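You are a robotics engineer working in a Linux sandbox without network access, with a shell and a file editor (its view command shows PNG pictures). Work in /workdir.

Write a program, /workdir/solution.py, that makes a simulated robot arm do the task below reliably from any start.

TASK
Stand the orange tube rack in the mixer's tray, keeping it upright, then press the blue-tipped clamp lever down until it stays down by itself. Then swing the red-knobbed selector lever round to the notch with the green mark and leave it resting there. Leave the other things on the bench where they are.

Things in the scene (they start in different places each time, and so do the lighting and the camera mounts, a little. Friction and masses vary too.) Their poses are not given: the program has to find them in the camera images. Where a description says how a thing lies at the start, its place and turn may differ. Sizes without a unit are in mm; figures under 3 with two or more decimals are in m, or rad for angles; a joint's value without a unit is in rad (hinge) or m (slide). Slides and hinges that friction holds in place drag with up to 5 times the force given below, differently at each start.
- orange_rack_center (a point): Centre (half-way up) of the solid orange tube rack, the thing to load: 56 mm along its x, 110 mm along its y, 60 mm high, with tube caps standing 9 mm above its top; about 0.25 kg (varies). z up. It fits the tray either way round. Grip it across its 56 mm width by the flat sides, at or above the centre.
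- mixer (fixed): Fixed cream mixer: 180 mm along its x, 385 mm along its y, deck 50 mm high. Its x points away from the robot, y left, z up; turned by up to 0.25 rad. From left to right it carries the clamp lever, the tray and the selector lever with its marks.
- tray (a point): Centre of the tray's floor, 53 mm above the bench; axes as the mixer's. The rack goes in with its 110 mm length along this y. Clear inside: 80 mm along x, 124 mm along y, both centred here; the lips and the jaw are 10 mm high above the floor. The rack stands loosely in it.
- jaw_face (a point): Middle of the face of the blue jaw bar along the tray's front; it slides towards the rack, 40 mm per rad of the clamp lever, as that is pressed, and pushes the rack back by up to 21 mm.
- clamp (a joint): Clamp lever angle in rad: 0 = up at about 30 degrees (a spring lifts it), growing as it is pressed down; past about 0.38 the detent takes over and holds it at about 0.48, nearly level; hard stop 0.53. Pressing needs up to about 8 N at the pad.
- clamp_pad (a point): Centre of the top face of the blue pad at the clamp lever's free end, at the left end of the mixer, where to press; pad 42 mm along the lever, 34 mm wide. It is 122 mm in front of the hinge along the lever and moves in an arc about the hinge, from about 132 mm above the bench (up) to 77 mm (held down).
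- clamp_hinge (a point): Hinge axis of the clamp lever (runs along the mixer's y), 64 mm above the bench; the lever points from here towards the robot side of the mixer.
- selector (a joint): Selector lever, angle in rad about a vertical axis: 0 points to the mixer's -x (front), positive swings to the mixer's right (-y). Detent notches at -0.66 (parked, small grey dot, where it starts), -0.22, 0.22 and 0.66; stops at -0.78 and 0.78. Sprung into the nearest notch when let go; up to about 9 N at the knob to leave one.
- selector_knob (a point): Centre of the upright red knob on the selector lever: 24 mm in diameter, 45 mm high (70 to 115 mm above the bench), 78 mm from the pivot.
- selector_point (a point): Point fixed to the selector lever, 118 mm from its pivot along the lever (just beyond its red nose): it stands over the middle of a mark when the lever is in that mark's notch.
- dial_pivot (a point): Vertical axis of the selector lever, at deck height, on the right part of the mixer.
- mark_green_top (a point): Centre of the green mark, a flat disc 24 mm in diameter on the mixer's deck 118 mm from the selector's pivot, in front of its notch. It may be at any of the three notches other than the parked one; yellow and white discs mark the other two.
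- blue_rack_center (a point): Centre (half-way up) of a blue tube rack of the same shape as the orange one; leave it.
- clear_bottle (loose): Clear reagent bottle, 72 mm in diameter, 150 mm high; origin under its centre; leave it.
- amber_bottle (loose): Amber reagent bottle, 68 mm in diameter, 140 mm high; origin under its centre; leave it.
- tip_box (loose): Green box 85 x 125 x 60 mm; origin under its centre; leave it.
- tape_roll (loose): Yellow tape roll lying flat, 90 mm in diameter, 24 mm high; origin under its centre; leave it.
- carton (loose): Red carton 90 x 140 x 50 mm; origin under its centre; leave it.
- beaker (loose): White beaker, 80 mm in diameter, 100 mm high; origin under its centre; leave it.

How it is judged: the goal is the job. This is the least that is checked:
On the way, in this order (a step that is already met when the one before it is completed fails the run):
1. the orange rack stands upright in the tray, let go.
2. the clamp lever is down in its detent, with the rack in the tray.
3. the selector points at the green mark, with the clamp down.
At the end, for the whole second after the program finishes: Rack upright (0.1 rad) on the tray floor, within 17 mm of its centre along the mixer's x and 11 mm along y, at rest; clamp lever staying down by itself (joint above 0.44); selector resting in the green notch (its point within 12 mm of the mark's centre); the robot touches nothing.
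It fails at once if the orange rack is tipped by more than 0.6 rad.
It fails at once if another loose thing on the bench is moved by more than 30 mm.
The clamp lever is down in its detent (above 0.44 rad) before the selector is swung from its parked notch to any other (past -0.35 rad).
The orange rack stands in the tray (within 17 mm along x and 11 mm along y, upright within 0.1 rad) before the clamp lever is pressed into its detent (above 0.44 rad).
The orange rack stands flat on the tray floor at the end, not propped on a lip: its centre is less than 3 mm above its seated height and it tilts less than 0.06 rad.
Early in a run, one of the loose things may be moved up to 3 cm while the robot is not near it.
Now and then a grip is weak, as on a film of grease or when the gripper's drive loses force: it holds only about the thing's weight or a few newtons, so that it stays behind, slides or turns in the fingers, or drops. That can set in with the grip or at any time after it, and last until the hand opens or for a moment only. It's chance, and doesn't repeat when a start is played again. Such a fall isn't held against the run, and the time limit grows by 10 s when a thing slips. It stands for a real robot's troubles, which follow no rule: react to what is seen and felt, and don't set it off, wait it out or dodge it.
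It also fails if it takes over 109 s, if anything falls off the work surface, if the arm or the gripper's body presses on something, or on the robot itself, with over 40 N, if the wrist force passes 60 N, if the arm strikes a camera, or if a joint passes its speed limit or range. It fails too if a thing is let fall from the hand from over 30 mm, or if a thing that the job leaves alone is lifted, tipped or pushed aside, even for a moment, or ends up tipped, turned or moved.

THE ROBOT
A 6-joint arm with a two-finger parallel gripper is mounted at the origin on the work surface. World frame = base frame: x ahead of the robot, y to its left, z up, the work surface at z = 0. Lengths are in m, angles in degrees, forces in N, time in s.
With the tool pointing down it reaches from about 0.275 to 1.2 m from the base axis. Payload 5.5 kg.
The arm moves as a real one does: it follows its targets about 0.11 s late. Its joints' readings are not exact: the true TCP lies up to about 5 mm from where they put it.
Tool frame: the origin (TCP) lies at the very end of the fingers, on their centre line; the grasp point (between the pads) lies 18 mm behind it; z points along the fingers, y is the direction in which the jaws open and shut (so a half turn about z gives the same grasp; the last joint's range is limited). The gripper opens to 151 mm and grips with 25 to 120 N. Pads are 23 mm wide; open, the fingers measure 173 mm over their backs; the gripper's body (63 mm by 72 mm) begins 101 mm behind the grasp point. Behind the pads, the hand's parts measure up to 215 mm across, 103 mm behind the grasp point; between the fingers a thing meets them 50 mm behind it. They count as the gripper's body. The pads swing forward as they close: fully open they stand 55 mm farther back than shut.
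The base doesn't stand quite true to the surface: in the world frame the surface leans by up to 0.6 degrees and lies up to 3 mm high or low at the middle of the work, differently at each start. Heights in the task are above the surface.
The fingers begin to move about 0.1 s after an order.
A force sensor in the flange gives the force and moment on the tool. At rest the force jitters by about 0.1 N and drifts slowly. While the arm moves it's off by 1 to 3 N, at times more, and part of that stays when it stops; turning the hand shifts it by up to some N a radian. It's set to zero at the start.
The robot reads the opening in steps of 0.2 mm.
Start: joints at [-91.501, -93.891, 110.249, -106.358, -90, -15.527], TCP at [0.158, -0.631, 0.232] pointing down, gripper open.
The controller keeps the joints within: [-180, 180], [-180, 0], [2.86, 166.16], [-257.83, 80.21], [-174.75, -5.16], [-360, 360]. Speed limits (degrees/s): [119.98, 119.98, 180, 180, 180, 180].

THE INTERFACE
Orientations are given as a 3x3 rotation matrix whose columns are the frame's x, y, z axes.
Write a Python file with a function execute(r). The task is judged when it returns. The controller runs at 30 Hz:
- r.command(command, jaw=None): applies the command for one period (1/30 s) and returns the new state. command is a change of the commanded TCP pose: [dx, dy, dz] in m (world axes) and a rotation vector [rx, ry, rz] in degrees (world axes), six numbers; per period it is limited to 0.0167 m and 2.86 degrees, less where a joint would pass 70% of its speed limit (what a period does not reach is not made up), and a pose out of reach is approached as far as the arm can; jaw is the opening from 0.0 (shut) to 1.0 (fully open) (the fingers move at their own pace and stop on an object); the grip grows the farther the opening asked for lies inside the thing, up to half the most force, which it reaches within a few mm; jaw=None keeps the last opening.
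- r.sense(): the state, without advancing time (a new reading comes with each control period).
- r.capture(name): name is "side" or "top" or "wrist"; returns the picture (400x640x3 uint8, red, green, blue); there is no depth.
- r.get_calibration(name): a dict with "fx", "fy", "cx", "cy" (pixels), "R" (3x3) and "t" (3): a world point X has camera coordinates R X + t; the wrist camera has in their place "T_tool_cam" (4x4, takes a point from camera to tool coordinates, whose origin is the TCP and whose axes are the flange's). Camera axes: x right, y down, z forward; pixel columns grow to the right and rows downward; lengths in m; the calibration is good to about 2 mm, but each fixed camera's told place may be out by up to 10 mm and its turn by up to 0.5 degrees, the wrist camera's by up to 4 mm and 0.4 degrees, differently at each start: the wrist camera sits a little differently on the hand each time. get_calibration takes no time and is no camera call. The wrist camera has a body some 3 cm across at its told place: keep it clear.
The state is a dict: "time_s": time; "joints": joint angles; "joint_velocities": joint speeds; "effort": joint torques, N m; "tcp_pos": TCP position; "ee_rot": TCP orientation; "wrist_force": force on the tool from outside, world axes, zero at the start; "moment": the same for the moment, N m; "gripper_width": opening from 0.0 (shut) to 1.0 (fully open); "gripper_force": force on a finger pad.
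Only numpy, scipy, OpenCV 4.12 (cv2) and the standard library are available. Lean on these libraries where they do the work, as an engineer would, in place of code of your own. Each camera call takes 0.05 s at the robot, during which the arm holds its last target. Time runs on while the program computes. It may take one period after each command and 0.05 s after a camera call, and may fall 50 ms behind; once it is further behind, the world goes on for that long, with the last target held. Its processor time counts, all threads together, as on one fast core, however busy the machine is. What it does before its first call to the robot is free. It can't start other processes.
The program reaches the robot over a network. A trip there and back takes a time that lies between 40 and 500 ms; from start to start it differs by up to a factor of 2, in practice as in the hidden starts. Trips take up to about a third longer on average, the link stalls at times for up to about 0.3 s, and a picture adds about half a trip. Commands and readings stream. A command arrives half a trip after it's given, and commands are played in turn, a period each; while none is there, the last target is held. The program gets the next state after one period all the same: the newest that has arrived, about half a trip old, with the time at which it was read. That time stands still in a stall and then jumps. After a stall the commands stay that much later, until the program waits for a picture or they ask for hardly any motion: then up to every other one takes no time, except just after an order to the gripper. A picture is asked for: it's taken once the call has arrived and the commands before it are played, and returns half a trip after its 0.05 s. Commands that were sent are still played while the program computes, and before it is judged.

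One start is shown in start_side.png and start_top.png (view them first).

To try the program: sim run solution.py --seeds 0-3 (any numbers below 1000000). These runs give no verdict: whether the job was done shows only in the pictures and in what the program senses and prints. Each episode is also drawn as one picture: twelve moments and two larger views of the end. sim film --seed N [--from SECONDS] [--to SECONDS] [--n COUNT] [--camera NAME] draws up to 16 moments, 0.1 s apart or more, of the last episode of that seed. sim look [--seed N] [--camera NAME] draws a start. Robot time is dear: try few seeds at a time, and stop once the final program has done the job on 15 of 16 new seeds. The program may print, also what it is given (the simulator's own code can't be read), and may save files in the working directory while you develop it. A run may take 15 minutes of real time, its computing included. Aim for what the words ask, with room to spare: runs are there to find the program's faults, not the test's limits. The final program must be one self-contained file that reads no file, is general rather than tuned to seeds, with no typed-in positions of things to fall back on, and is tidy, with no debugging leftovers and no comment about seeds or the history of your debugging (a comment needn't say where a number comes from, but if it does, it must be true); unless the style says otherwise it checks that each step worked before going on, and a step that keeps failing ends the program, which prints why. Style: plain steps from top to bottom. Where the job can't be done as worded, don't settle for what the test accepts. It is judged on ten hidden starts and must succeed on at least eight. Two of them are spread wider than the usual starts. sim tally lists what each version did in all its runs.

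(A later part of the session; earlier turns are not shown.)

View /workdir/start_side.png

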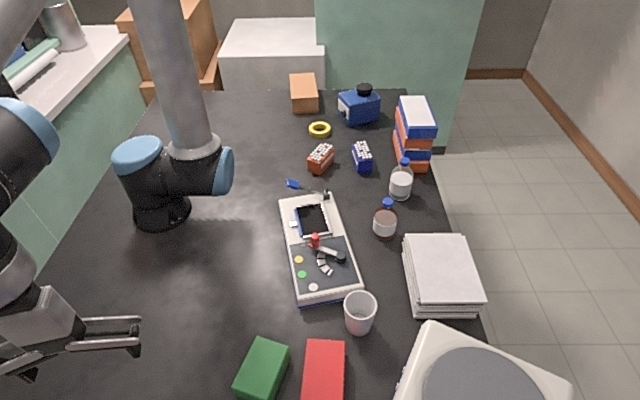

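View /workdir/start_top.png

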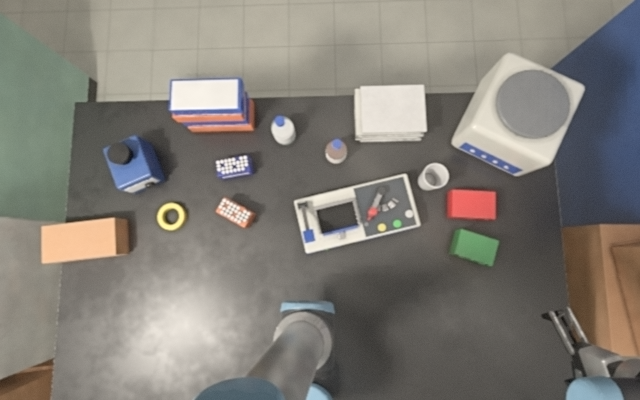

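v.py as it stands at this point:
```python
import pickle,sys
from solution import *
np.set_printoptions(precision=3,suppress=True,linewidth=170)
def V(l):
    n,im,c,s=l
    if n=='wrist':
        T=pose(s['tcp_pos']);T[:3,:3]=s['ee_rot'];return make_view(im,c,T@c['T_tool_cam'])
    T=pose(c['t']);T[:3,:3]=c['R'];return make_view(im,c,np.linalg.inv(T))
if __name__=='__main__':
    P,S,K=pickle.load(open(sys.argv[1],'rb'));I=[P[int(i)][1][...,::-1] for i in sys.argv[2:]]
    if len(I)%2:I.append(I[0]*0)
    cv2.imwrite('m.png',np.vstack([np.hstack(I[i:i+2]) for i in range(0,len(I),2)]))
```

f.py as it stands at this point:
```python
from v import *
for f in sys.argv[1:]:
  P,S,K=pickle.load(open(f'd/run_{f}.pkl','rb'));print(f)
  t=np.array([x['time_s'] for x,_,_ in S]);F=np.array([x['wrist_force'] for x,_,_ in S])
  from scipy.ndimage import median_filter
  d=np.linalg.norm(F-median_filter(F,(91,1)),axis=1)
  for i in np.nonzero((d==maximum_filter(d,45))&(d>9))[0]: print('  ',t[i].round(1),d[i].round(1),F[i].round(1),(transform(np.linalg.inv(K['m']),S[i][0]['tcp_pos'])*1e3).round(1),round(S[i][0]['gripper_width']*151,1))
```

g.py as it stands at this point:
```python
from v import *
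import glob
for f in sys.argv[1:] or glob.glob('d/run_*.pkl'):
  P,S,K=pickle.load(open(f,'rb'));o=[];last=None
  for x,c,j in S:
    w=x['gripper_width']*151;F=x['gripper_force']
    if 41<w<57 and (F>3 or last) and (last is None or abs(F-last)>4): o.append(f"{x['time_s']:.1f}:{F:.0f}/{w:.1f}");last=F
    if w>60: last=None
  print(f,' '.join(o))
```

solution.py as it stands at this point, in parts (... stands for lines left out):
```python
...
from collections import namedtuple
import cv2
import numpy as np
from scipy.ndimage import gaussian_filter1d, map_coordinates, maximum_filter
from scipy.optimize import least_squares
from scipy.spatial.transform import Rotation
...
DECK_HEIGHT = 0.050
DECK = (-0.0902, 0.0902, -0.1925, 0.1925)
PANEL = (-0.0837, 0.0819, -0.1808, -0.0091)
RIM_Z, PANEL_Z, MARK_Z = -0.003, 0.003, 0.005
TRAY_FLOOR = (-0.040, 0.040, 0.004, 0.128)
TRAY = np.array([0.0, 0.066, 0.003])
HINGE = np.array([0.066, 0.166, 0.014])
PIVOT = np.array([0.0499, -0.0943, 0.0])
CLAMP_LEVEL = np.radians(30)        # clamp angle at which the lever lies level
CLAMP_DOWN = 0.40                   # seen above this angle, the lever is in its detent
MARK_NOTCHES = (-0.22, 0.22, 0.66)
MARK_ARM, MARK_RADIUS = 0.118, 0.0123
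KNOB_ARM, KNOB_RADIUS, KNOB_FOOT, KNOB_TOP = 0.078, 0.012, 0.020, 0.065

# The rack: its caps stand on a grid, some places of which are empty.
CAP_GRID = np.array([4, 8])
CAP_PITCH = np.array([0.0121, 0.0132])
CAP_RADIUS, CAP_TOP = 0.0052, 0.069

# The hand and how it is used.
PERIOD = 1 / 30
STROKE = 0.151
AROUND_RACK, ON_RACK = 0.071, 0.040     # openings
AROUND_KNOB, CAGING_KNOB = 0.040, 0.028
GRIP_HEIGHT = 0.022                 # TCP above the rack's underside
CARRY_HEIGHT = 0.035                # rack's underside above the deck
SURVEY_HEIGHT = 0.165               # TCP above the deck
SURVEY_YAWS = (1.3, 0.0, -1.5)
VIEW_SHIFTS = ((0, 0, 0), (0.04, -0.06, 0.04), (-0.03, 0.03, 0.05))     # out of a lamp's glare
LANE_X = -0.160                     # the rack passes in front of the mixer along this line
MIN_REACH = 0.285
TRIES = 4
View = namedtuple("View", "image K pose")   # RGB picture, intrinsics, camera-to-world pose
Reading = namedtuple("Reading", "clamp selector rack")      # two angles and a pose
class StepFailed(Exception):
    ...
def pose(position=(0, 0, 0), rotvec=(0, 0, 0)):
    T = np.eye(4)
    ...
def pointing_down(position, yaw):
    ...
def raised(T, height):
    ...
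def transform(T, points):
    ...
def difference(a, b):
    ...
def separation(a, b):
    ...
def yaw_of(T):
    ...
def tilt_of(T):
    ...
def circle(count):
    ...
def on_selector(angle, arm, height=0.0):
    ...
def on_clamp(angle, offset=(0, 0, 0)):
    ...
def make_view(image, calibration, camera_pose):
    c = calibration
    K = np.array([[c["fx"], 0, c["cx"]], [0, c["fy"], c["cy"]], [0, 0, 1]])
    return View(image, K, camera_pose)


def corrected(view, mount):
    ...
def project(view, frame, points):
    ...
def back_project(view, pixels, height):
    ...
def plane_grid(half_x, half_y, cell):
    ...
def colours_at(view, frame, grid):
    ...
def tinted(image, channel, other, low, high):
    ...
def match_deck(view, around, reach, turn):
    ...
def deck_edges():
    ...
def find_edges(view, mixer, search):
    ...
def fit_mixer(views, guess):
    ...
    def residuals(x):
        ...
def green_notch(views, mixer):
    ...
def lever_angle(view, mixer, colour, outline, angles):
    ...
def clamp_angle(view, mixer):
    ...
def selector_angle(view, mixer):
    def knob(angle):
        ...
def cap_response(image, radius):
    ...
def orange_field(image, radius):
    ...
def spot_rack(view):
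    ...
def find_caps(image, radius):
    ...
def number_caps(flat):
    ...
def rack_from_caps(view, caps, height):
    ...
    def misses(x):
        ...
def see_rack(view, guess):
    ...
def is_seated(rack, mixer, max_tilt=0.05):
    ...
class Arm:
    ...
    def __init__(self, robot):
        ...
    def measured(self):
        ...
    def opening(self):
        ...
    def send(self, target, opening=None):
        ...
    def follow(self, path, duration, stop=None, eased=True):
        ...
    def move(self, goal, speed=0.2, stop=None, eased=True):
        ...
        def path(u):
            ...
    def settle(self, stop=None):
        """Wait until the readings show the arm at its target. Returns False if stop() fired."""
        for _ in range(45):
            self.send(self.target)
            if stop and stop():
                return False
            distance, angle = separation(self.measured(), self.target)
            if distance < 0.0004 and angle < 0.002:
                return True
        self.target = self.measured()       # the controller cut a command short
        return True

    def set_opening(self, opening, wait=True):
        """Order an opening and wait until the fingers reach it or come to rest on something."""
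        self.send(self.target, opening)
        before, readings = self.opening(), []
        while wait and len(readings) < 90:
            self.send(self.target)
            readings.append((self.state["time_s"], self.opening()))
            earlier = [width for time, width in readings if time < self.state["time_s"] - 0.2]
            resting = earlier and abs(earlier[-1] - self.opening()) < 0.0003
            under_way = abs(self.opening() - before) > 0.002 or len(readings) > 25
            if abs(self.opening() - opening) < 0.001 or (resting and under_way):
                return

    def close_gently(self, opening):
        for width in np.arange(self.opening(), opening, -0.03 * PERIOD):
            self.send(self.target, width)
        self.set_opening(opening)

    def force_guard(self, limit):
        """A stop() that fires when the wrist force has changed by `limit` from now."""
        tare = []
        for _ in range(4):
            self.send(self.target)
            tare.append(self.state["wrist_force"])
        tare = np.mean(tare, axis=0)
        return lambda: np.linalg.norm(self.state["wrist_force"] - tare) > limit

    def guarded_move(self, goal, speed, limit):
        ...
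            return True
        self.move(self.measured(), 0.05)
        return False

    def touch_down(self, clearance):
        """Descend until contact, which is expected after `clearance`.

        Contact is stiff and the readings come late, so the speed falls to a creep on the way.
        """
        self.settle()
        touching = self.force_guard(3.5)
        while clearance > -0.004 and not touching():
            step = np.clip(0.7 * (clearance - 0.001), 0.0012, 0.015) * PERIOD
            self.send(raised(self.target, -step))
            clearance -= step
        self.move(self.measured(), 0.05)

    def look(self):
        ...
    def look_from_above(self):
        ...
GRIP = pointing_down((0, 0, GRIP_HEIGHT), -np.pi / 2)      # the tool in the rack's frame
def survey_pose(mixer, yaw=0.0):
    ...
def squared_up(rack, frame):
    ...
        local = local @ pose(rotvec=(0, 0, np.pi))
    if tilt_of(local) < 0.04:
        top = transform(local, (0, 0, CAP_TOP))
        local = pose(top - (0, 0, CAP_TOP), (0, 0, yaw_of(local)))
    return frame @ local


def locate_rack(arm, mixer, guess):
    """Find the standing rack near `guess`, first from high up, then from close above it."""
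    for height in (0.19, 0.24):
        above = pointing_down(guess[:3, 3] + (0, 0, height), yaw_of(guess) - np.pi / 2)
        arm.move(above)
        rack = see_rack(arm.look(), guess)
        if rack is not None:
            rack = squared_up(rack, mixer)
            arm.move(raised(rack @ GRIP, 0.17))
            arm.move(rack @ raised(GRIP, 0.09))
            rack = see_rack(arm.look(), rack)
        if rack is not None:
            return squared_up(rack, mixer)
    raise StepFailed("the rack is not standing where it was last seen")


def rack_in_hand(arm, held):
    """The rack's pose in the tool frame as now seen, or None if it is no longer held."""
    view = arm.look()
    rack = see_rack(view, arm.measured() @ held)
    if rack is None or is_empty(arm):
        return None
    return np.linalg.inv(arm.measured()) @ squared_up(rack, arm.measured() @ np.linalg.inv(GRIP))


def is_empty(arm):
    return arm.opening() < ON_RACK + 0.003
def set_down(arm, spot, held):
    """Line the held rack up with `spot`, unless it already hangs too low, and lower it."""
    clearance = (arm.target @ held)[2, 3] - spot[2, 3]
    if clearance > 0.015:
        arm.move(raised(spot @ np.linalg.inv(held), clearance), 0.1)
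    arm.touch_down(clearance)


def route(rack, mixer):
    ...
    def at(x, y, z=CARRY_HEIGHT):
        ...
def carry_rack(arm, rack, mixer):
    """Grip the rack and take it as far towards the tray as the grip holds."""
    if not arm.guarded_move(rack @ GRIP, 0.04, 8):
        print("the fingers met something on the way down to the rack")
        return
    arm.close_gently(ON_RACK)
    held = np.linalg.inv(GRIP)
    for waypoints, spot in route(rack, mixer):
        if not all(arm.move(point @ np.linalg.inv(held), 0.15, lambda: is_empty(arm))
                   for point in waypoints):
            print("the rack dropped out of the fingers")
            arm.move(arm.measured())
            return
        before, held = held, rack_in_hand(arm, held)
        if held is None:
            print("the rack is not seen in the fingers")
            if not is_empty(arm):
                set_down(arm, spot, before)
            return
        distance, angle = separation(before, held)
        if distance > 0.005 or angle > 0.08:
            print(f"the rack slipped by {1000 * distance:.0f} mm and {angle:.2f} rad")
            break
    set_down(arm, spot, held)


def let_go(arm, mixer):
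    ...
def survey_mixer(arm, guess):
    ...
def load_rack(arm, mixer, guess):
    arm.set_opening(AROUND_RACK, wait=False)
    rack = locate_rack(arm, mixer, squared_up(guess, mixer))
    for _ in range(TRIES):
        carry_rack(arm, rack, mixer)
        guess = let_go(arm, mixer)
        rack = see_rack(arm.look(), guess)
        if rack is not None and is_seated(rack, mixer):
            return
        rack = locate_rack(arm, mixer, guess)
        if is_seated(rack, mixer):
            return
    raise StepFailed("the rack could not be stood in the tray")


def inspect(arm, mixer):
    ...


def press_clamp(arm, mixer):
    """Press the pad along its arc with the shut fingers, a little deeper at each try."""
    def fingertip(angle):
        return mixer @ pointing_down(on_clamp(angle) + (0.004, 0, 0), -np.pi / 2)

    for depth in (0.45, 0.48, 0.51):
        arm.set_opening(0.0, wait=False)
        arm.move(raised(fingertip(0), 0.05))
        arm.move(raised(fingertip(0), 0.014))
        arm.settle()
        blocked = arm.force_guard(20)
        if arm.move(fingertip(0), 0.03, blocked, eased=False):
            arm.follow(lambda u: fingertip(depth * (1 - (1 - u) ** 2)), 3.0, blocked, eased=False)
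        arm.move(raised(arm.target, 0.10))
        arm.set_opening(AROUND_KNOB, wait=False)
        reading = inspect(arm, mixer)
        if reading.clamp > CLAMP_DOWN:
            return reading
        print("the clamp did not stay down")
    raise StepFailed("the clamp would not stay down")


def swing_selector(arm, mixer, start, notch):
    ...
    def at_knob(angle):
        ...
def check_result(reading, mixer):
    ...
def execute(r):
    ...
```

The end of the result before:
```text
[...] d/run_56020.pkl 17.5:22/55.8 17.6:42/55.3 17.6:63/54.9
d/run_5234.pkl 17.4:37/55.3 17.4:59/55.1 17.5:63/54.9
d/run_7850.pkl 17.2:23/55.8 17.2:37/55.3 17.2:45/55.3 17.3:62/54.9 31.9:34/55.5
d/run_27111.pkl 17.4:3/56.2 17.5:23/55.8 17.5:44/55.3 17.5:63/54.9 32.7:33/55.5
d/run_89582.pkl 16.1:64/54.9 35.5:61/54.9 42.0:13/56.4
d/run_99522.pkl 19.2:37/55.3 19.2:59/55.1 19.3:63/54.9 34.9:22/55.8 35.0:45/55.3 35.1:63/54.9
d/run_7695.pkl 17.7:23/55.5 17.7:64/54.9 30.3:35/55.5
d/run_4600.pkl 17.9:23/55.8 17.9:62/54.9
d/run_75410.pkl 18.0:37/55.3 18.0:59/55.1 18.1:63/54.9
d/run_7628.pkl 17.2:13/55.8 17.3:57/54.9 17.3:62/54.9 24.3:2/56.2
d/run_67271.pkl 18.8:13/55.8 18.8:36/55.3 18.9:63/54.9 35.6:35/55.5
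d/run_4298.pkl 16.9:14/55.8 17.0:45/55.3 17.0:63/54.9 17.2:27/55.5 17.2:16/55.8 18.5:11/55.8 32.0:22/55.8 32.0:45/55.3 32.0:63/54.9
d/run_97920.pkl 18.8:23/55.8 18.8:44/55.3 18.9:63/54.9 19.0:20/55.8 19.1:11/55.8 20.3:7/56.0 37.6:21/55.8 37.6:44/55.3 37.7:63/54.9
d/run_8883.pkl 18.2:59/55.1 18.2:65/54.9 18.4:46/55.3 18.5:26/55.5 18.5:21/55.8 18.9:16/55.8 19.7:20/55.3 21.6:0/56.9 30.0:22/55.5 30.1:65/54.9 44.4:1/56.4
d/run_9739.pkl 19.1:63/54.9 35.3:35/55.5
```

```bash
cd /workdir; python3 - <<'E'
s=open('solution.py').read()
def rep(a,b):
    global s
    assert s.count(a)==1,a
    s=s.replace(a,b)
rep('''        if distance > 0.005 or angle > 0.08:
            print(f"the rack slipped by {1000 * distance:.0f} mm and {angle:.2f} rad")
''','''        force = arm.state["gripper_force"]
        if distance > 0.005 or angle > 0.08 or force < FIRM_GRIP:
            print(f"the grip is failing: {force:.0f} N, "
                  f"rack moved by {1000 * distance:.0f} mm and {angle:.2f} rad")
''')
rep('''    if clearance > 0.015:
''','''    if clearance > 0.015:
        clearance = min(clearance, 0.04)
''')
rep("GRIP_HEIGHT = 0.022 ","FIRM_GRIP = 35                      # N on a pad\nGRIP_HEIGHT = 0.022 ")
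open('solution.py','w').write(s)
E
cat solution.py wrap.txt > injC.py; cat >> injC.py <<'E'

_cmd=_R.command
def _c(s,c,j=None):
    if not hasattr(s,'k'): s.k=0
    if len(s.pics)==7:
        s.k+=1
        if s.k==45: j=0.0560/STROKE; print('INJECT')
    return _cmd(s,c,j)
_R.command=_c
E
sim run injC.py --seeds 41 | grep -v -e green_n; python3 g.py d/run_7628.pkl
```

```text
seed 41: ran (77.78 s, 1.38 s of it while the program computed)
  peaks (forces smoothed over 0.04 s; joint_speed as a share of its limit): {'wrist_N': 9.17, 'joint_speed': 0.56}
  printed:
    8.7 fit_mixer [593.2 -87.7  52.5] z[-0.     0.012] yaw0.157[ 0.6  2.5  0.8  5.1 -4.1  0.3]
    11.8 see_rack [-119.4  320.8  -53.9] z[-0.     0.009] yaw-0.868
    13.5 see_rack [-120.6  321.3  -52.6] z[0.006 0.006] yaw-0.866
    16.3 guarded_move True 0.0
    19.3 see_rack [-120.9  321.4  -34.5] z[0. 0.] yaw-0.867
    19.3 rack_in_hand [-0.2 -0.3  0.4] z[-0.  0.] yaw-0.000 w54.9 F63
    INJECT
    23.1 see_rack [-160.2    0.3   31.8] z[-0.001 -0.001] yaw-0.000
    23.1 rack_in_hand [-0.3 -0.2  0.5] z[ 0. -0.] yaw-0.001 w56.0 F5
    the grip is failing: 5 N, rack moved by 0 mm and 0.00 rad
    33.5 see_rack [-160.4   -1.1  -53.7] z[0.008 0.013] yaw0.002
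    34.9 see_rack [-159.8   -1.8  -54.7] z[0.001 0.018] yaw0.001
    36.2 see_rack [-160.3   -0.8  -53.9] z[0.007 0.009] yaw0.001
    39.1 guarded_move True -0.0
    42.1 see_rack [-160.4   -0.3  -35.6] z[0.001 0.007] yaw0.001
    42.1 rack_in_hand [-0.3  0.4  0.6] z[-0. -0.] yaw0.000 w54.9 F63
    43.5 see_rack [-160.4   -0.3   31.7] z[0.002 0.007] yaw0.000
    43.5 rack_in_hand [-0.3  0.4  0.5] z[0. 0.] yaw0.000 w54.9 F63
    46.5 see_rack [-0.4 -0.3 31.8] z[0.002 0.006] yaw0.000
    46.5 rack_in_hand [-0.3  0.4  0.6] z[-0.  0.] yaw0.000 w54.9 F63
    55.9 see_rack [-0.2 -1.1 -0.6] z[0.005 0.011] yaw0.000
    64.3 clamp_angle 0.44
    64.3 selector_angle -0.66
    64.4 see_rack [ 3.9 -1.9 -1.7] z[0.017 0.012] yaw-3.138
    68.2 guarded_move True 0.0
    76.2 clamp_angle 0.44
    76.2 selector_angle 0.67
    76.3 see_rack [ 3.9 -1.9 -1.8] z[0.018 0.012] yaw-3.138
    done: rack seated, clamp down, selector at the green mark
    d/run_7628.pkl
seed 41 drawn, picture: /workdir/pics/film_23_41.png
1 run
d/run_7628.pkl 17.1:13/55.8 17.2:21/55.5 17.2:43/55.3 17.2:57/54.9 17.2:62/54.9 21.1:9/56.0 31.2:5/56.0 40.0:22/55.5 40.0:41/55.3 40.0:57/55.1 40.1:62/54.9
```

```bash
cd /workdir; python3 - <<'E'
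s=open('solution.py').read()
def rep(a,b):
    global s
    assert s.count(a)==1,a
    s=s.replace(a,b)
rep('''    """Press the pad along its arc with the shut fingers, a little deeper at each try."""''','''    """Press the pad along its arc with the shut fingers, then on until the detent pushes back.

    The detent alone does not always pull the lever home against the rack's friction.
    """''')
rep("    for depth in (0.45, 0.48, 0.51):\n","    for attempt in range(3):\n")
rep('''        if arm.move(fingertip(0), 0.03, blocked, eased=False):
            arm.follow(lambda u: fingertip(depth * (1 - (1 - u) ** 2)), 3.0, blocked, eased=False)
''','''        if (arm.move(fingertip(0), 0.03, blocked, eased=False)
                and arm.follow(lambda u: fingertip(0.43 * u), 2.2, blocked)):
            arm.touch_down(0.009 + 0.003 * attempt)
''')
rep("CLAMP_DOWN = 0.40 ","CLAMP_DOWN = 0.45 ")
open('solution.py','w').write(s)
E
cat solution.py wrap.txt > dbg.py; sim run dbg.py --seeds 41,29,32 | grep -v -e green_n -e in_hand -e guarded
cat > p.py <<'E'
from v import *
for f in sys.argv[1:]:
  P,S,K=pickle.load(open(f'd/run_{f}.pkl','rb'));m=K['m']
  L=np.array([transform(np.linalg.inv(m),x['tcp_pos']) for x,_,_ in S]);i=np.nonzero((abs(L[:,1]-.166)<.003)&(L[:,2]<.045)&(np.array([x['gripper_width'] for x,_,_ in S])<.05))[0]
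  print(f,' '.join(f"{L[j,2]*1e3:.1f}:{S[j][0]['wrist_force'][2]:.1f}" for j in i[::7]))
E
python3 p.py 7628 9739 97920
```

```text
seed 41: ran (60.56 s, 0.94 s of it while the program computed)
  peaks (forces smoothed over 0.04 s; joint_speed as a share of its limit): {'wrist_N': 9.15, 'joint_speed': 0.56}
  printed:
    8.8 fit_mixer [593.2 -87.7  52.5] z[-0.     0.013] yaw0.157[ 0.6  2.5  0.8  5.1 -4.1  0.3]
    12.1 see_rack [-119.3  320.9  -53.8] z[-0.     0.008] yaw-0.868
    13.9 see_rack [-120.6  321.2  -52.6] z[0.005 0.007] yaw-0.866
    19.6 see_rack [-120.9  321.5  -34.4] z[0. 0.] yaw-0.867
    23.4 see_rack [-160.3    0.4   31.5] z[-0.    -0.002] yaw-0.000
    26.3 see_rack [-0.   0.2 31.8] z[-0.003 -0.002] yaw0.000
    36.0 see_rack [-0.1 -0.6 -0.6] z[0.004 0.01 ] yaw0.001
    48.7 clamp_angle 0.49
    48.7 selector_angle -0.66
    48.8 see_rack [ 5.8 -1.5 -2.1] z[0.021 0.014] yaw0.004
    59.1 clamp_angle 0.49
    59.1 selector_angle 0.67
    59.2 see_rack [ 5.8 -1.5 -2.1] z[0.021 0.014] yaw0.003
    done: rack seated, clamp down, selector at the green mark
    d/run_7628.pkl
seed 29: ran (62.83 s, 1.07 s of it while the program computed)
  peaks (forces smoothed over 0.04 s; joint_speed as a share of its limit): {'wrist_N': 8.5, 'joint_speed': 0.53}
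  printed:
    9.2 fit_mixer [ 498.9 -211.7   52. ] z[0.001 0.012] yaw-0.125[ 0.9 -2.8 -0.9 -1.8 -3.2  7.7]
    13.3 see_rack [ 36.1 545.4 -52.8] z[ 0.007 -0.006] yaw-1.209
    15.2 see_rack [ 36.3 545.5 -52.7] z[-0.004 -0.004] yaw-1.210
    21.2 see_rack [ 34.2 545.6 -33.5] z[ 0.008 -0.004] yaw-1.212
    26.9 see_rack [-159.8    0.1   31.7] z[-0.003 -0.   ] yaw-0.001
    28.9 see_rack [ 0.1 -0.1 31.9] z[-0.004  0.002] yaw0.000
    37.3 see_rack [ 0.7  0.1 -0.5] z[-0.009  0.008] yaw-0.000
    49.9 clamp_angle 0.48
    49.9 selector_angle -0.66
    50.0 see_rack [ 7.1 -0.7 -1.6] z[0.008 0.007] yaw-3.140
    61.3 clamp_angle 0.48
    61.3 selector_angle 0.67
    61.4 see_rack [ 7.  -0.7 -1.6] z[0.009 0.007] yaw-3.140
    done: rack seated, clamp down, selector at the green mark
    d/run_9739.pkl
seed 32: ran (59.66 s, 0.92 s of it while the program computed)
  peaks (forces smoothed over 0.04 s; joint_speed as a share of its limit): {'wrist_N': 9.23, 'joint_speed': 0.56}
  printed:
    9.2 fit_mixer [480.1 -48.5  50.3] z[-0.002  0.006] yaw-0.097[ 0.2 -0.6 -0.2 -1.6  1.9 -1.2]
    12.7 see_rack [-109.5  357.9  -51.1] z[-0.002  0.005] yaw-0.619
    14.7 see_rack [-110.4  358.2  -50.9] z[-0.002  0.003] yaw-0.617
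    20.9 see_rack [-112.   357.2  -31.5] z[0.006 0.007] yaw-0.618
    24.9 see_rack [-160.2    1.5   30.2] z[ 0.    -0.008] yaw-0.000
    26.9 see_rack [-0.4  1.  31.3] z[ 0.002 -0.011] yaw0.001
    36.2 see_rack [ 0.1 -0.5  0.2] z[-0.003  0.004] yaw0.001
    48.0 clamp_angle 0.48
    48.0 selector_angle -0.66
    48.0 see_rack [ 7.1 -1.2 -0.9] z[0.004 0.003] yaw-3.140
    58.1 clamp_angle 0.48
    58.1 selector_angle 0.22
    58.2 see_rack [ 7.  -1.3 -0.8] z[0.005 0.004] yaw-3.139
    done: rack seated, clamp down, selector at the green mark
    d/run_97920.pkl
seed 29 drawn, picture: /workdir/pics/film_26_29.png
seed 32 drawn, picture: /workdir/pics/film_26_32.png
seed 41 drawn, picture: /workdir/pics/film_26_41.png
3 run
7628 44.2:3.3 38.4:1.5 34.4:1.4 33.6:1.5 33.6:1.7 32.6:0.8 31.7:0.9 30.7:0.8 29.8:0.7 29.1:0.4 28.5:0.2 28.1:0.1 27.6:0.1 27.3:0.1 27.0:0.2 26.7:0.3 26.4:0.3 26.1:0.5 25.9:0.3 25.6:0.3 25.3:1.5 25.1:2.1 24.8:2.9 24.6:3.3 24.7:1.9 44.5:-1.0
9739 44.7:3.0 38.4:2.0 34.4:1.0 33.5:1.0 33.5:1.0 32.9:1.4 31.8:1.4 30.7:0.8 29.9:0.4 29.2:0.2 28.6:0.3 28.2:0.5 27.7:0.4 27.4:0.5 27.0:0.4 26.8:0.5 26.5:0.7 26.2:0.5 25.9:1.1 25.7:2.4 25.5:2.9 25.2:3.4 24.9:3.7 26.6:-1.4
97920 44.8:3.3 40.7:2.3 35.3:1.1 34.4:1.0 33.5:0.9 33.5:0.8 33.0:0.7 31.9:0.9 31.0:0.4 30.1:0.2 29.4:0.3 28.7:0.0 28.2:0.4 27.7:0.4 27.4:0.2 27.1:0.9 26.8:2.4 26.6:3.1 26.3:3.6 27.4:-0.7
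```

```bash
cd /workdir; python3 - <<'E'
s=open('solution.py').read()
def rep(a,b):
    global s
    assert s.count(a)==1,a
    s=s.replace(a,b)
a=s.index('def locate_rack');b=s.index('def rack_in_hand')
s=s[:a]+'''def locate_rack(arm, mixer, guess):
    """Find the standing rack near `guess`, first from high up, then from close above it."""
    def facing(rack, share):
        return mixer @ pose(rotvec=(0, 0, share * yaw_of(np.linalg.inv(mixer) @ rack)))

    guess = squared_up(guess, mixer)
    for shift in VIEW_SHIFTS:
        arm.move(pointing_down(guess[:3, 3] + (0, 0, 0.19) + shift, yaw_of(guess) - np.pi / 2))
        rack = see_rack(arm.look(), guess)
        if rack is None:
            continue
        # Of the two ways round, take the one that suits both the hand's turn and the tray's.
        rack = squared_up(rack, facing(guess, 0.5))
        arm.move(raised(rack @ GRIP, 0.17))
        arm.move(rack @ raised(GRIP, 0.09))
        closer = see_rack(arm.look(), rack)
        if closer is not None:
            return squared_up(closer, facing(rack, 1.0))
    raise StepFailed("the rack is not standing where it was last seen")


'''+s[b:]
rep("locate_rack(arm, mixer, squared_up(guess, mixer))","locate_rack(arm, mixer, guess)")
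rep("for _ in range(45):","for _ in range(90):")
a=s.index('    def set_opening');b=s.index('    def force_guard')
s=s[:a]+'''    def order_opening(self, opening):
        self.send(self.target, opening)

    def set_opening(self, opening):
        """Move the fingers gently until they reach `opening` or come to rest on something."""
        before, readings = self.opening(), []
        for width in np.linspace(before, opening, int(abs(opening - before) / 0.001) + 2):
            self.order_opening(width)
        for _ in range(60):
            self.send(self.target)
            readings.append((self.state["time_s"], self.opening()))
            earlier = [width for time, width in readings if time < self.state["time_s"] - 0.2]
            resting = earlier and abs(earlier[-1] - self.opening()) < 0.0003
            under_way = abs(self.opening() - before) > 0.002
            if abs(self.opening() - opening) < 0.001 or (resting and under_way):
                return

'''+s[b:]
rep("arm.close_gently(ON_RACK)","arm.set_opening(ON_RACK)")
import re
s=re.sub(r"set_opening\(([^,()]+), wait=False\)",r"order_opening(\1)",s)
rep("return lambda: np.linalg.norm(self.state[\"wrist_force\"] - tare) > limit","return lambda margin=0: np.linalg.norm(self.state[\"wrist_force\"] - tare) > limit + margin")
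rep("not touching():","not touching(margin=300 * max(clearance, 0)):")
rep('''        Contact is stiff and the readings come late, so the speed falls to a creep on the way.
''','''        Contact is stiff and the readings come late, so the speed falls to a creep on the way.
        The force reading is noisier at speed, so the threshold falls with it.
''')
open('solution.py','w').write(s)
E
cat > t9.py <<'E'
from v import *
import glob, solution as S
mm=cv2.minMaxLoc;sc=[]
def f(x): o=mm(x);sc.append(o[1]);return o
cv2.minMaxLoc=f
def aug(v,k):
    im=v.image.astype(float)
    im={0:im,1:im*.6,2:im*1.3+10,3:im*[.9,1,1.1],4:im*[1.08,1,.88],5:im*.6+90}[k]
    return v._replace(image=np.clip(im,0,255).astype('u1'))
for fn in glob.glob('d/run_*.pkl'):
  P,_,K=pickle.load(open(fn,'rb'));m0=K['m'];print(fn[6:-4],end=' ')
  for k in range(6):
    try:
      sc.clear();t=aug(V(P[0]),k);g=match_deck(t,pose((.6,0,.05)),.4,.45);s=max(sc);vs=[aug(V(p),k) for p in P[1:4]];m,mo=fit_mixer(vs,g);vs=[corrected(v,mo) for v in vs]
      n=min((find_edges(v,m,2)[0][:,2]>PANEL_Z).sum() for v in vs);r0=spot_rack(t);r=see_rack(corrected(aug(V(P[4]),k),mo),r0);v=corrected(aug(V(P[-1]),k),mo)
      if k==0: ref=green_notch(vs,m),clamp_angle(v,m),selector_angle(v,m),r
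      bad=[green_notch(vs,m)!=ref[0],abs((clamp_angle(v,m) or 9)-ref[1])>.02,abs((selector_angle(v,m) or 9)-ref[2])>.03,r is None or separation(r,ref[3])[0]>.004 or separation(r,r0)[0]>.06]
      print(f"| {s:.2f} {n} {separation(m,m0)[0]*1e3:.1f} {''.join(c for c,b in zip('GCSR',bad) if b)}",end=' ')
    except StepFailed as e: print('|',e,end='')
  print()
for im in (np.zeros((400,640,3),'u1'),np.random.randint(0,255,(400,640,3)).astype('u1'),P[1][1],P[2][1],P[3][1]): print(see_rack(v._replace(image=im),m@pose(TRAY)))
E
python3 t9.py
```

```text
3960 | 0.85 36 0.0  | 0.85 35 0.0  | 0.85 35 0.1  | 0.85 36 0.0 C | 0.85 36 0.0 CR | 0.85 35 0.0  
56020 | 0.84 36 0.0  | 0.84 35 0.0  | 0.86 35 0.2  | 0.84 36 0.0 R | 0.84 36 0.0  | 0.84 35 0.0  
5234 | 0.83 36 0.0  | 0.83 35 0.1  | 0.84 35 0.1 C | 0.83 36 0.0 CR | 0.83 36 0.0 C | 0.83 35 0.1  
7850 | 0.82 36 0.0  | 0.82 35 0.0  | 0.82 35 0.2 R | 0.82 36 0.0 C | 0.82 36 0.0 R | 0.82 35 0.0  
27111 | 0.85 36 0.0  | 0.85 35 0.0  | 0.85 35 0.1  | 0.85 36 0.0 CR | 0.85 36 0.0 R | 0.85 35 0.0  
89582 | 0.74 36 0.0  | 0.74 35 0.0  | 0.73 35 0.1  | 0.74 36 0.0 CR | 0.74 36 0.0  | 0.74 35 0.0  
99522 | 0.82 36 0.0  | 0.82 36 0.0 C | 0.83 36 0.1 CR | 0.82 36 0.0 CR | 0.82 36 0.0 CR | 0.82 36 0.0 C 
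7695 | 0.86 36 0.0  | 0.86 35 0.0  | 0.86 36 0.1  | 0.86 36 0.0 R | 0.86 36 0.0  | 0.86 35 0.0  
4600 | 0.81 36 0.0  | 0.81 35 0.0  | 0.81 35 0.2  | 0.81 36 0.0 CR | 0.81 36 0.0 R | 0.81 35 0.0  
75410 | 0.79 36 0.0  | 0.78 35 0.0 S | 0.79 35 0.1  | 0.79 36 0.0 CSR | 0.79 36 0.0 R | 0.78 35 0.0 S 
7628 | 0.79 36 0.0  | 0.79 35 0.0  | 0.79 35 0.1  | 0.79 36 0.0 CR | 0.79 36 0.0  | 0.79 35 0.0  
67271 | 0.82 36 0.0  | 0.82 35 0.0  | 0.82 35 0.1  | 0.82 36 0.0  | 0.82 36 0.0  | 0.82 35 0.0  
4298 | 0.85 36 0.0  | 0.85 35 0.1  | 0.85 35 0.0 C | 0.85 36 0.0 CR | 0.85 36 0.0 C | 0.85 35 0.1  
97920 | 0.85 36 0.0  | 0.85 35 0.1  | 0.84 35 0.1 R | 0.85 36 0.0  | 0.85 36 0.0 R | 0.85 35 0.1  
8883 | 0.86 36 0.0  | 0.86 35 0.0  | 0.87 35 0.1  | 0.86 36 0.0 R | 0.86 36 0.0 R | 0.86 35 0.0  
9739 | 0.85 36 0.0  | 0.85 35 0.0  | 0.86 35 0.2  | 0.85 36 0.0 R | 0.85 36 0.0  | 0.85 35 0.0  
None
None
None
None
None
```

```bash
cd /workdir; python3 - <<'E'
s=open('solution.py').read()
a='''    return View(image, K, camera_pose)'''
assert a in s
s=s.replace(a,'''    # Most of any picture is grey bench, so its median tint is that of the light.
    sample = image[::4, ::4].reshape(-1, 3) + 1.0
    tint = np.median(sample / sample.mean(axis=1, keepdims=True), axis=0)
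    return View(np.uint8(np.clip(image / tint, 0, 255)), K, camera_pose)''')
open('solution.py','w').write(s)
t=open('t9.py').read()
t=t.replace("return v._replace(image=np.clip(im,0,255).astype('u1'))","return v._replace(image=make_view(np.clip(im,0,255).astype('u1'),dict(fx=1,fy=1,cx=0,cy=0),None).image)")
t=t.replace("""{s:.2f} {n} {separation(m,m0)[0]*1e3:.1f} {''.join(c for c,b in zip('GCSR',bad) if b)}""","""{clamp_angle(v,m) or 9:.2f} {selector_angle(v,m) or 9:.2f} {-1 if r is None else separation(r,ref[3])[0]*1e3:.1f} {''.join(c for c,b in zip('GCSR',bad) if b):2}""")
open('t9.py','w').write(t)
E
python3 t9.py; python3 -c "
import pickle,glob,numpy as np
for f in glob.glob('d/run*'):
  P=pickle.load(open(f,'rb'))[0];s=lambda im:np.median((im.reshape(-1,3)+1.)/(im.reshape(-1,3)+1.).mean(1,keepdims=True),0).round(2);print(s(P[0][1]),s(P[4][1]),s(P[8][1]) if len(P)>8 else '',s(P[-1][1]))"
```

```text
3960 | 0.46 0.22 0.0    | 0.46 0.22 0.0    | 0.48 0.22 2.2 C  | 0.46 0.22 0.7    | 0.46 0.22 0.5    | 0.46 0.22 0.8    
56020 | 0.48 -0.22 0.0    | 0.49 -0.23 0.0    | 0.49 -0.22 1.9    | 0.48 -0.22 0.2    | 0.48 -0.22 0.1    | 0.49 -0.23 0.7    
5234 | 0.49 -0.66 0.0    | 0.49 -0.67 0.0    | 9.00 -0.66 3.1 C  | 0.49 -0.66 0.7    | 0.49 -0.66 0.5    | 0.49 -0.67 0.8    
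7850 | 0.49 -0.22 0.0    | 0.49 -0.23 0.0    | 0.49 -0.22 9.1 R  | 0.49 -0.22 0.8    | 0.49 -0.22 0.6    | 0.49 -0.23 0.7    
27111 | 0.49 0.67 0.0    | 0.49 0.67 0.0    | 0.50 0.67 1.9    | 0.49 0.67 0.5    | 0.49 0.67 0.5    | 0.49 0.67 0.5    
89582 | 0.49 -0.23 0.0    | 0.49 -0.23 0.0    | 0.49 -0.22 1.1    | 0.49 -0.23 0.0    | 0.49 -0.23 0.0    | 0.49 -0.23 0.6    
99522 | 0.49 0.22 0.0    | 0.50 0.22 0.1    | 9.00 0.22 4.8 CR | 0.49 0.22 0.5    | 0.50 0.22 0.2    | 0.50 0.22 0.6    
7695 | 0.48 0.66 0.0    | 0.48 0.66 0.0    | 0.48 0.66 1.5    | 0.48 0.66 0.2    | 0.48 0.66 0.1    | 0.48 0.66 0.7    
4600 | 0.49 -0.22 0.0    | 0.49 -0.23 0.1    | 0.49 -0.22 2.2    | 0.49 -0.22 0.7    | 0.49 -0.22 0.5    | 0.49 -0.23 0.7    
75410 | 0.49 0.66 0.0    | 0.49 9.00 0.0 S  | 0.49 0.66 3.9    | 0.49 0.66 0.6    | 0.49 0.66 0.5    | 0.49 9.00 0.5 S  
7628 | 0.49 0.67 0.0    | 0.49 0.67 0.0    | 0.49 0.67 1.2    | 0.49 0.67 0.2    | 0.49 0.67 0.1    | 0.49 0.67 0.7    
67271 | 0.49 -0.22 0.0    | 0.49 -0.22 0.0    | 0.49 -0.22 3.0    | 0.49 -0.22 0.6    | 0.49 -0.22 0.5    | 0.49 -0.22 0.5    
4298 | 0.49 0.66 0.0    | 0.49 0.66 0.1    | 0.52 0.66 2.0 CR | 0.50 0.66 0.2    | 0.49 0.66 0.1    | 0.49 0.66 0.9    
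97920 | 0.48 0.22 0.0    | 0.48 0.22 0.1    | 0.48 0.22 3.0    | 0.48 0.22 0.4    | 0.48 0.22 0.3    | 0.48 0.22 0.9    
8883 | 0.48 0.22 0.0    | 0.48 0.21 0.0    | 0.48 0.22 1.7    | 0.48 0.22 0.5    | 0.48 0.22 0.4    | 0.48 0.21 0.5    
9739 | 0.48 0.67 0.0    | 0.48 0.66 0.2    | 0.49 0.67 4.5 R  | 0.48 0.67 0.5    | 0.48 0.67 0.4    | 0.48 0.66 0.9    
None
None
None
None
None
[1.03 1.   0.96] [1.02 1.01 0.97] [1.02 1.01 0.97] [1.02 1.01 0.97]
[1.04 1.   0.95] [1.01 1.01 0.98] [1.01 1.01 0.98] [1.01 1.02 0.98]
[1.03 1.01 0.96] [1.02 1.01 0.97] [1.02 1.01 0.97] [1.02 1.01 0.97]
[1.04 1.   0.96] [1.01 1.01 0.97] [1.02 1.01 0.97] [1.01 1.01 0.97]
[1.03 1.01 0.96] [1.01 1.01 0.97] [1.01 1.01 0.97] [1.01 1.01 0.97]
[1.04 1.01 0.95] [1.02 1.01 0.98] [1.02 1.01 0.97] [1.02 1.01 0.97]
[1.04 1.   0.95] [1.01 1.01 0.98] [1.01 1.01 0.98] [1.01 1.01 0.98]
[1.03 1.01 0.96] [1.02 1.01 0.97] [1.02 1.01 0.97] [1.02 1.01 0.97]
[1.04 1.01 0.95] [1.02 1.01 0.97] [1.02 1.01 0.97] [1.02 1.01 0.97]
[1.03 1.   0.96] [1.01 1.01 0.98] [1.01 1.01 0.97] [1.01 1.01 0.97]
[1.05 1.   0.94] [1.02 1.02 0.96] [1.02 1.01 0.96] [1.02 1.02 0.96]
[1.03 1.01 0.96] [1.01 1.01 0.98] [1.01 1.01 0.97] [1.01 1.01 0.98]
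[1.03 1.   0.97] [1.02 1.01 0.97] [1.02 1.01 0.97] [1.02 1.01 0.97]
[1.04 1.01 0.95] [1.02 1.01 0.97] [1.02 1.01 0.96] [1.02 1.01 0.96]
[1.04 1.   0.96] [1.02 1.01 0.97] [1.02 1.01 0.97] [1.02 1.01 0.97]
[1.04 1.01 0.95] [1.02 1.01 0.96] [1.03 1.01 0.96] [1.02 1.01 0.96]
```

```bash
cd /workdir; sed -n '1,56p;375,720p' solution.py; awk 'length>100{print FILENAME": "FNR}' solution.py
```

```text
"""Load the orange rack into the mixer, close the clamp and set the selector to green.

Poses are 4x4 matrices, lengths are in m and angles in rad. The mixer's frame lies at the
middle of its deck, the rack's frame at the middle of its underside.
"""
from collections import namedtuple

import cv2
import numpy as np
from scipy.ndimage import gaussian_filter1d, map_coordinates, maximum_filter
from scipy.optimize import least_squares
from scipy.spatial.transform import Rotation

# The mixer, in its own frame. Rectangles are (x0, x1, y0, y1).
DECK_HEIGHT = 0.050
DECK = (-0.0902, 0.0902, -0.1925, 0.1925)
PANEL = (-0.0837, 0.0819, -0.1808, -0.0091)
RIM_Z, PANEL_Z, MARK_Z = -0.003, 0.003, 0.005
TRAY_FLOOR = (-0.040, 0.040, 0.004, 0.128)
TRAY = np.array([0.0, 0.066, 0.003])
HINGE = np.array([0.066, 0.166, 0.014])
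PIVOT = np.array([0.0499, -0.0943, 0.0])
CLAMP_LEVEL = np.radians(30)        # clamp angle at which the lever lies level
CLAMP_DOWN = 0.45                   # seen above this angle, the lever is in its detent
MARK_NOTCHES = (-0.22, 0.22, 0.66)
MARK_ARM, MARK_RADIUS = 0.118, 0.0123
KNOB_ARM, KNOB_RADIUS, KNOB_FOOT, KNOB_TOP = 0.078, 0.012, 0.020, 0.065

# The rack: its caps stand on a grid, some places of which are empty.
CAP_GRID = np.array([4, 8])
CAP_PITCH = np.array([0.0121, 0.0132])
CAP_RADIUS, CAP_TOP = 0.0052, 0.069

# The hand and how it is used.
PERIOD = 1 / 30
STROKE = 0.151
AROUND_RACK, ON_RACK = 0.071, 0.040     # openings
AROUND_KNOB, CAGING_KNOB = 0.040, 0.028
FIRM_GRIP = 35                      # N on a pad
GRIP_HEIGHT = 0.022                 # TCP above the rack's underside
CARRY_HEIGHT = 0.035                # rack's underside above the deck
SURVEY_HEIGHT = 0.165               # TCP above the deck
SURVEY_YAWS = (1.3, 0.0, -1.5)
VIEW_SHIFTS = ((0, 0, 0), (0.04, -0.06, 0.04), (-0.03, 0.03, 0.05))     # out of a lamp's glare
LANE_X = -0.160                     # the rack passes in front of the mixer along this line
MIN_REACH = 0.285
TRIES = 4

View = namedtuple("View", "image K pose")   # RGB picture, intrinsics, camera-to-world pose
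Reading = namedtuple("Reading", "clamp selector rack")      # two angles and a pose


class StepFailed(Exception):
    pass


    _, turn, shift = cv2.solvePnP(points, caps[good], view.K, None, flags=cv2.SOLVEPNP_SQPNP)

    def misses(x):
        return (project(view, view.pose @ pose(x[:3], x[3:]), points) - caps[good]).ravel()
    fit = least_squares(misses, np.r_[shift, turn].ravel(), loss="cauchy", f_scale=0.15,
                        x_scale="jac")
    top = view.pose @ pose(fit.x[:3], fit.x[3:])
    if np.median(abs(fit.fun)) > 0.5 or tilt_of(top) > 0.7:
        return None
    return top @ pose((0, 0, -CAP_TOP))


def see_rack(view, guess):
    """The rack's pose in a wrist picture, or None. `guess` tells its rough place and height."""
    top = transform(guess, (0, 0, CAP_TOP))
    radius = view.K[0, 0] * CAP_RADIUS / transform(np.linalg.inv(view.pose), top)[2]
    return rack_from_caps(view, find_caps(view.image, radius), top[2])


def is_seated(rack, mixer, max_tilt=0.05):
    """Propped on a lip, the rack would lean by 0.09 rad or more."""
    in_tray = np.linalg.inv(mixer @ pose(TRAY)) @ rack
    return np.all(abs(in_tray[:3, 3]) < (0.016, 0.010, 0.007)) and tilt_of(in_tray) < max_tilt


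# ---------------------------------------------------------------- the arm

class Arm:
    """Streams smooth moves to the robot and keeps track of the pose it has been sent."""

    def __init__(self, robot):
        self.robot = robot
        self.state = robot.sense()
        self.target = self.measured()
        self.mount = np.zeros(6)

    def measured(self):
        T = pose(self.state["tcp_pos"])
        T[:3, :3] = self.state["ee_rot"]
        return T

    def opening(self):
        return self.state["gripper_width"] * STROKE

    def send(self, target, opening=None):
        shift, turn = difference(self.target, target)
        jaw = None if opening is None else opening / STROKE
        self.state = self.robot.command(np.r_[shift, np.degrees(turn)], jaw)
        self.target = target

    def follow(self, path, duration, stop=None, eased=True):
        """Follow path(0..1). Returns False if stop() cut the move short."""
        for u in np.linspace(0, 1, int(duration / PERIOD) + 2)[1:]:
            self.send(path(u * u * (3 - 2 * u) if eased else u))
            if stop and stop():
                return False
        return True

    def move(self, goal, speed=0.2, stop=None, eased=True):
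        """Straight move at a mean `speed`. Returns False if stop() cut it short."""
        start = self.target
        shift, turn = difference(start, goal)
        distance = np.linalg.norm(shift)
        duration = max(distance / speed, np.linalg.norm(turn) / 0.95, np.sqrt(distance / 0.2))

        def path(u):
            T = pose(rotvec=u * turn) @ start
            T[:3, 3] = start[:3, 3] + u * shift
            return T
        return self.follow(path, duration, stop, eased)

    def settle(self, stop=None):
        """Wait until the readings show the arm at its target. Returns False if stop() fired."""
        for _ in range(90):
            self.send(self.target)
            if stop and stop():
                return False
            distance, angle = separation(self.measured(), self.target)
            if distance < 0.0004 and angle < 0.002:
                return True
        self.target = self.measured()       # the controller cut a command short
        return True

    def order_opening(self, opening):
        self.send(self.target, opening)

    def set_opening(self, opening):
        """Move the fingers gently until they reach `opening` or come to rest on something."""
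        before, readings = self.opening(), []
        for width in np.linspace(before, opening, int(abs(opening - before) / 0.001) + 2):
            self.order_opening(width)
        for _ in range(60):
            self.send(self.target)
            readings.append((self.state["time_s"], self.opening()))
            earlier = [width for time, width in readings if time < self.state["time_s"] - 0.2]
            resting = earlier and abs(earlier[-1] - self.opening()) < 0.0003
            under_way = abs(self.opening() - before) > 0.002
            if abs(self.opening() - opening) < 0.001 or (resting and under_way):
                return

    def force_guard(self, limit):
        """A stop() that fires when the wrist force has changed by `limit` from now."""
        tare = []
        for _ in range(4):
            self.send(self.target)
            tare.append(self.state["wrist_force"])
        tare = np.mean(tare, axis=0)
        return lambda margin=0: np.linalg.norm(self.state["wrist_force"] - tare) > limit + margin

    def guarded_move(self, goal, speed, limit):
        """Move until the goal or a contact; on contact, go back to where it was felt."""
        self.settle()
        touching = self.force_guard(limit)
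        if self.move(goal, speed, touching, eased=False) and self.settle(touching):
            return True
        self.move(self.measured(), 0.05)
        return False

    def touch_down(self, clearance):
        """Descend until contact, which is expected after `clearance`.

        Contact is stiff and the readings come late, so the speed falls to a creep on the way.
        The force reading is noisier at speed, so the threshold falls with it.
        """
        self.settle()
        touching = self.force_guard(3.5)
        while clearance > -0.004 and not touching(margin=300 * max(clearance, 0)):
            step = np.clip(0.7 * (clearance - 0.001), 0.0012, 0.015) * PERIOD
            self.send(raised(self.target, -step))
            clearance -= step
        self.move(self.measured(), 0.05)

    def look(self):
        self.settle()
        image = self.robot.capture("wrist")
        self.state = self.robot.sense()
        calibration = self.robot.get_calibration("wrist")
        view = make_view(image, calibration, self.measured() @ calibration["T_tool_cam"])
        return corrected(view, self.mount)

    def look_from_above(self):
        calibration = self.robot.get_calibration("top")
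        world_to_camera = pose(calibration["t"])
        world_to_camera[:3, :3] = calibration["R"]
        return make_view(self.robot.capture("top"), calibration, np.linalg.inv(world_to_camera))


# ---------------------------------------------------------------- handling the rack

GRIP = pointing_down((0, 0, GRIP_HEIGHT), -np.pi / 2)      # the tool in the rack's frame


def survey_pose(mixer, yaw=0.0):
    """From here the camera sees the whole mixer or, turned sideways, its selector half."""
    aim = np.array([0, -0.02 - 0.05 * abs(np.sin(yaw)), SURVEY_HEIGHT])
    return mixer @ pointing_down(aim - 0.015 * np.array([np.cos(yaw), np.sin(yaw), 0]), yaw)


def squared_up(rack, frame):
    """The rack's pose facing the same way as `frame`, and level with it unless clearly tilted."""
    local = np.linalg.inv(frame) @ rack
    if local[0, 0] < 0:
        local = local @ pose(rotvec=(0, 0, np.pi))
    if tilt_of(local) < 0.04:
        top = transform(local, (0, 0, CAP_TOP))
        local = pose(top - (0, 0, CAP_TOP), (0, 0, yaw_of(local)))
    return frame @ local


def locate_rack(arm, mixer, guess):
    """Find the standing rack near `guess`, first from high up, then from close above it."""
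    def facing(rack, share):
        return mixer @ pose(rotvec=(0, 0, share * yaw_of(np.linalg.inv(mixer) @ rack)))

    guess = squared_up(guess, mixer)
    for shift in VIEW_SHIFTS:
        arm.move(pointing_down(guess[:3, 3] + (0, 0, 0.19) + shift, yaw_of(guess) - np.pi / 2))
        rack = see_rack(arm.look(), guess)
        if rack is None:
            continue
        # Of the two ways round, take the one that suits both the hand's turn and the tray's.
        rack = squared_up(rack, facing(guess, 0.5))
        arm.move(raised(rack @ GRIP, 0.17))
        arm.move(rack @ raised(GRIP, 0.09))
        closer = see_rack(arm.look(), rack)
        if closer is not None:
            return squared_up(closer, facing(rack, 1.0))
    raise StepFailed("the rack is not standing where it was last seen")


def rack_in_hand(arm, held):
    """The rack's pose in the tool frame as now seen, or None if it is no longer held."""
    view = arm.look()
    rack = see_rack(view, arm.measured() @ held)
    if rack is None or is_empty(arm):
        return None
    return np.linalg.inv(arm.measured()) @ squared_up(rack, arm.measured() @ np.linalg.inv(GRIP))


def is_empty(arm):
    return arm.opening() < ON_RACK + 0.003


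def set_down(arm, spot, held):
    """Line the held rack up with `spot`, unless it already hangs too low, and lower it."""
    clearance = (arm.target @ held)[2, 3] - spot[2, 3]
    if clearance > 0.015:
        clearance = min(clearance, 0.04)
        arm.move(raised(spot @ np.linalg.inv(held), clearance), 0.1)
    arm.touch_down(clearance)


def route(rack, mixer):
    """Stops for the rack on its way to above the tray.

    Each is (poses to pass through, the spot on which to stand the rack if it has slipped).
    """
    def at(x, y, z=CARRY_HEIGHT):
        return mixer @ pose((x, y, z))

    tray = mixer @ pose(TRAY)
    x, y, z = transform(np.linalg.inv(mixer), rack[:3, 3])
    up = raised(rack, CARRY_HEIGHT - z)
    if z > -0.02:                           # already on the mixer
        return [([up], tray), ([at(*TRAY[:2])], tray)]
    lane = [at(LANE_X, side) for side in np.linspace(min(y, 0.28), TRAY[1], 8)]
    first_lift = ([raised(rack, 0.018)], pose(rack[:3, 3], (0, 0, yaw_of(rack))))
    if min(np.linalg.norm(point[:2, 3]) for point in lane) < MIN_REACH:
        over_lever = [raised(up, 0.08), at(*TRAY[:2], CARRY_HEIGHT + 0.08), at(*TRAY[:2])]
        return [first_lift, (over_lever, tray)]
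    corner = [lane[0]] if x > LANE_X else []
    return [first_lift,
            ([up, *corner, lane[-1]], at(LANE_X, TRAY[1], -DECK_HEIGHT)),
            ([at(*TRAY[:2])], tray)]


def carry_rack(arm, rack, mixer):
    """Grip the rack and take it as far towards the tray as the grip holds."""
    if not arm.guarded_move(rack @ GRIP, 0.04, 8):
        print("the fingers met something on the way down to the rack")
        return
    arm.set_opening(ON_RACK)
    held = np.linalg.inv(GRIP)
    for waypoints, spot in route(rack, mixer):
        if not all(arm.move(point @ np.linalg.inv(held), 0.15, lambda: is_empty(arm))
                   for point in waypoints):
            print("the rack dropped out of the fingers")
            arm.move(arm.measured())
            return
        before, held = held, rack_in_hand(arm, held)
        if held is None:
            print("the rack is not seen in the fingers")
            if not is_empty(arm):
                set_down(arm, spot, before)
            return
        distance, angle = separation(before, held)
        force = arm.state["gripper_force"]
        if distance > 0.005 or angle > 0.08 or force < FIRM_GRIP:
            print(f"the grip is failing: {force:.0f} N, "
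                  f"rack moved by {1000 * distance:.0f} mm and {angle:.2f} rad")
            break
    set_down(arm, spot, held)


def let_go(arm, mixer):
    """Open the fingers and draw them back. Returns where the rack should be standing."""
    arm.set_opening(AROUND_RACK)
    rack = arm.target @ np.linalg.inv(GRIP)
    arm.move(arm.target @ pose((0, 0, -0.08)), 0.1)
    x, y, _ = transform(np.linalg.inv(mixer), rack[:3, 3])
    on_deck = DECK[0] < x < DECK[1] and DECK[2] < y < DECK[3]
    yaw = yaw_of(np.linalg.inv(mixer) @ rack)
    return mixer @ pose((x, y, 0 if on_deck else -DECK_HEIGHT), (0, 0, yaw))


# ---------------------------------------------------------------- the steps

def survey_mixer(arm, guess):
    """Measure the mixer and the wrist camera's mount; return the mixer and the green notch."""
    for shift in VIEW_SHIFTS:
        views = []
        for yaw in SURVEY_YAWS:
            arm.move(pose(shift) @ survey_pose(guess, yaw), 0.25)
            views.append(arm.look())
        try:
            mixer, mount = fit_mixer(views, guess)
            notch = green_notch([corrected(view, mount) for view in views], mixer)
        except StepFailed as reason:
            print(reason)
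            continue
        arm.mount = mount
        return mixer, notch
    raise StepFailed("the mixer could not be measured")


def load_rack(arm, mixer, guess):
    arm.order_opening(AROUND_RACK)
    rack = locate_rack(arm, mixer, guess)
    for _ in range(TRIES):
        carry_rack(arm, rack, mixer)
        guess = let_go(arm, mixer)
        rack = see_rack(arm.look(), guess)
        if rack is not None and is_seated(rack, mixer):
            return
        rack = locate_rack(arm, mixer, guess)
        if is_seated(rack, mixer):
            return
    raise StepFailed("the rack could not be stood in the tray")


def inspect(arm, mixer):
    """Look down on the loaded mixer, from another place if something is unclear."""
    clamp = selector = None
    for shift in VIEW_SHIFTS:
        arm.move(pose(shift) @ survey_pose(mixer))
        view = arm.look()
        clamp = clamp_angle(view, mixer) if clamp is None else clamp
        selector = selector_angle(view, mixer) if selector is None else selector
        if clamp is not None and selector is not None:
            return Reading(clamp, selector, see_rack(view, mixer @ pose(TRAY)))
    raise StepFailed("the levers are not to be seen")


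def press_clamp(arm, mixer):
    """Press the pad along its arc with the shut fingers, then on until the detent pushes back.

    The detent alone does not always pull the lever home against the rack's friction.
    """
    def fingertip(angle):
        return mixer @ pointing_down(on_clamp(angle) + (0.004, 0, 0), -np.pi / 2)

    for attempt in range(3):
        arm.order_opening(0.0)
        arm.move(raised(fingertip(0), 0.05))
        arm.move(raised(fingertip(0), 0.014))
        arm.settle()
        blocked = arm.force_guard(20)
        if (arm.move(fingertip(0), 0.03, blocked, eased=False)
                and arm.follow(lambda u: fingertip(0.43 * u), 2.2, blocked)):
            arm.touch_down(0.009 + 0.003 * attempt)
        arm.move(raised(arm.target, 0.10))
        arm.order_opening(AROUND_KNOB)
        reading = inspect(arm, mixer)
        if reading.clamp > CLAMP_DOWN:
            return reading
        print("the clamp did not stay down")
```

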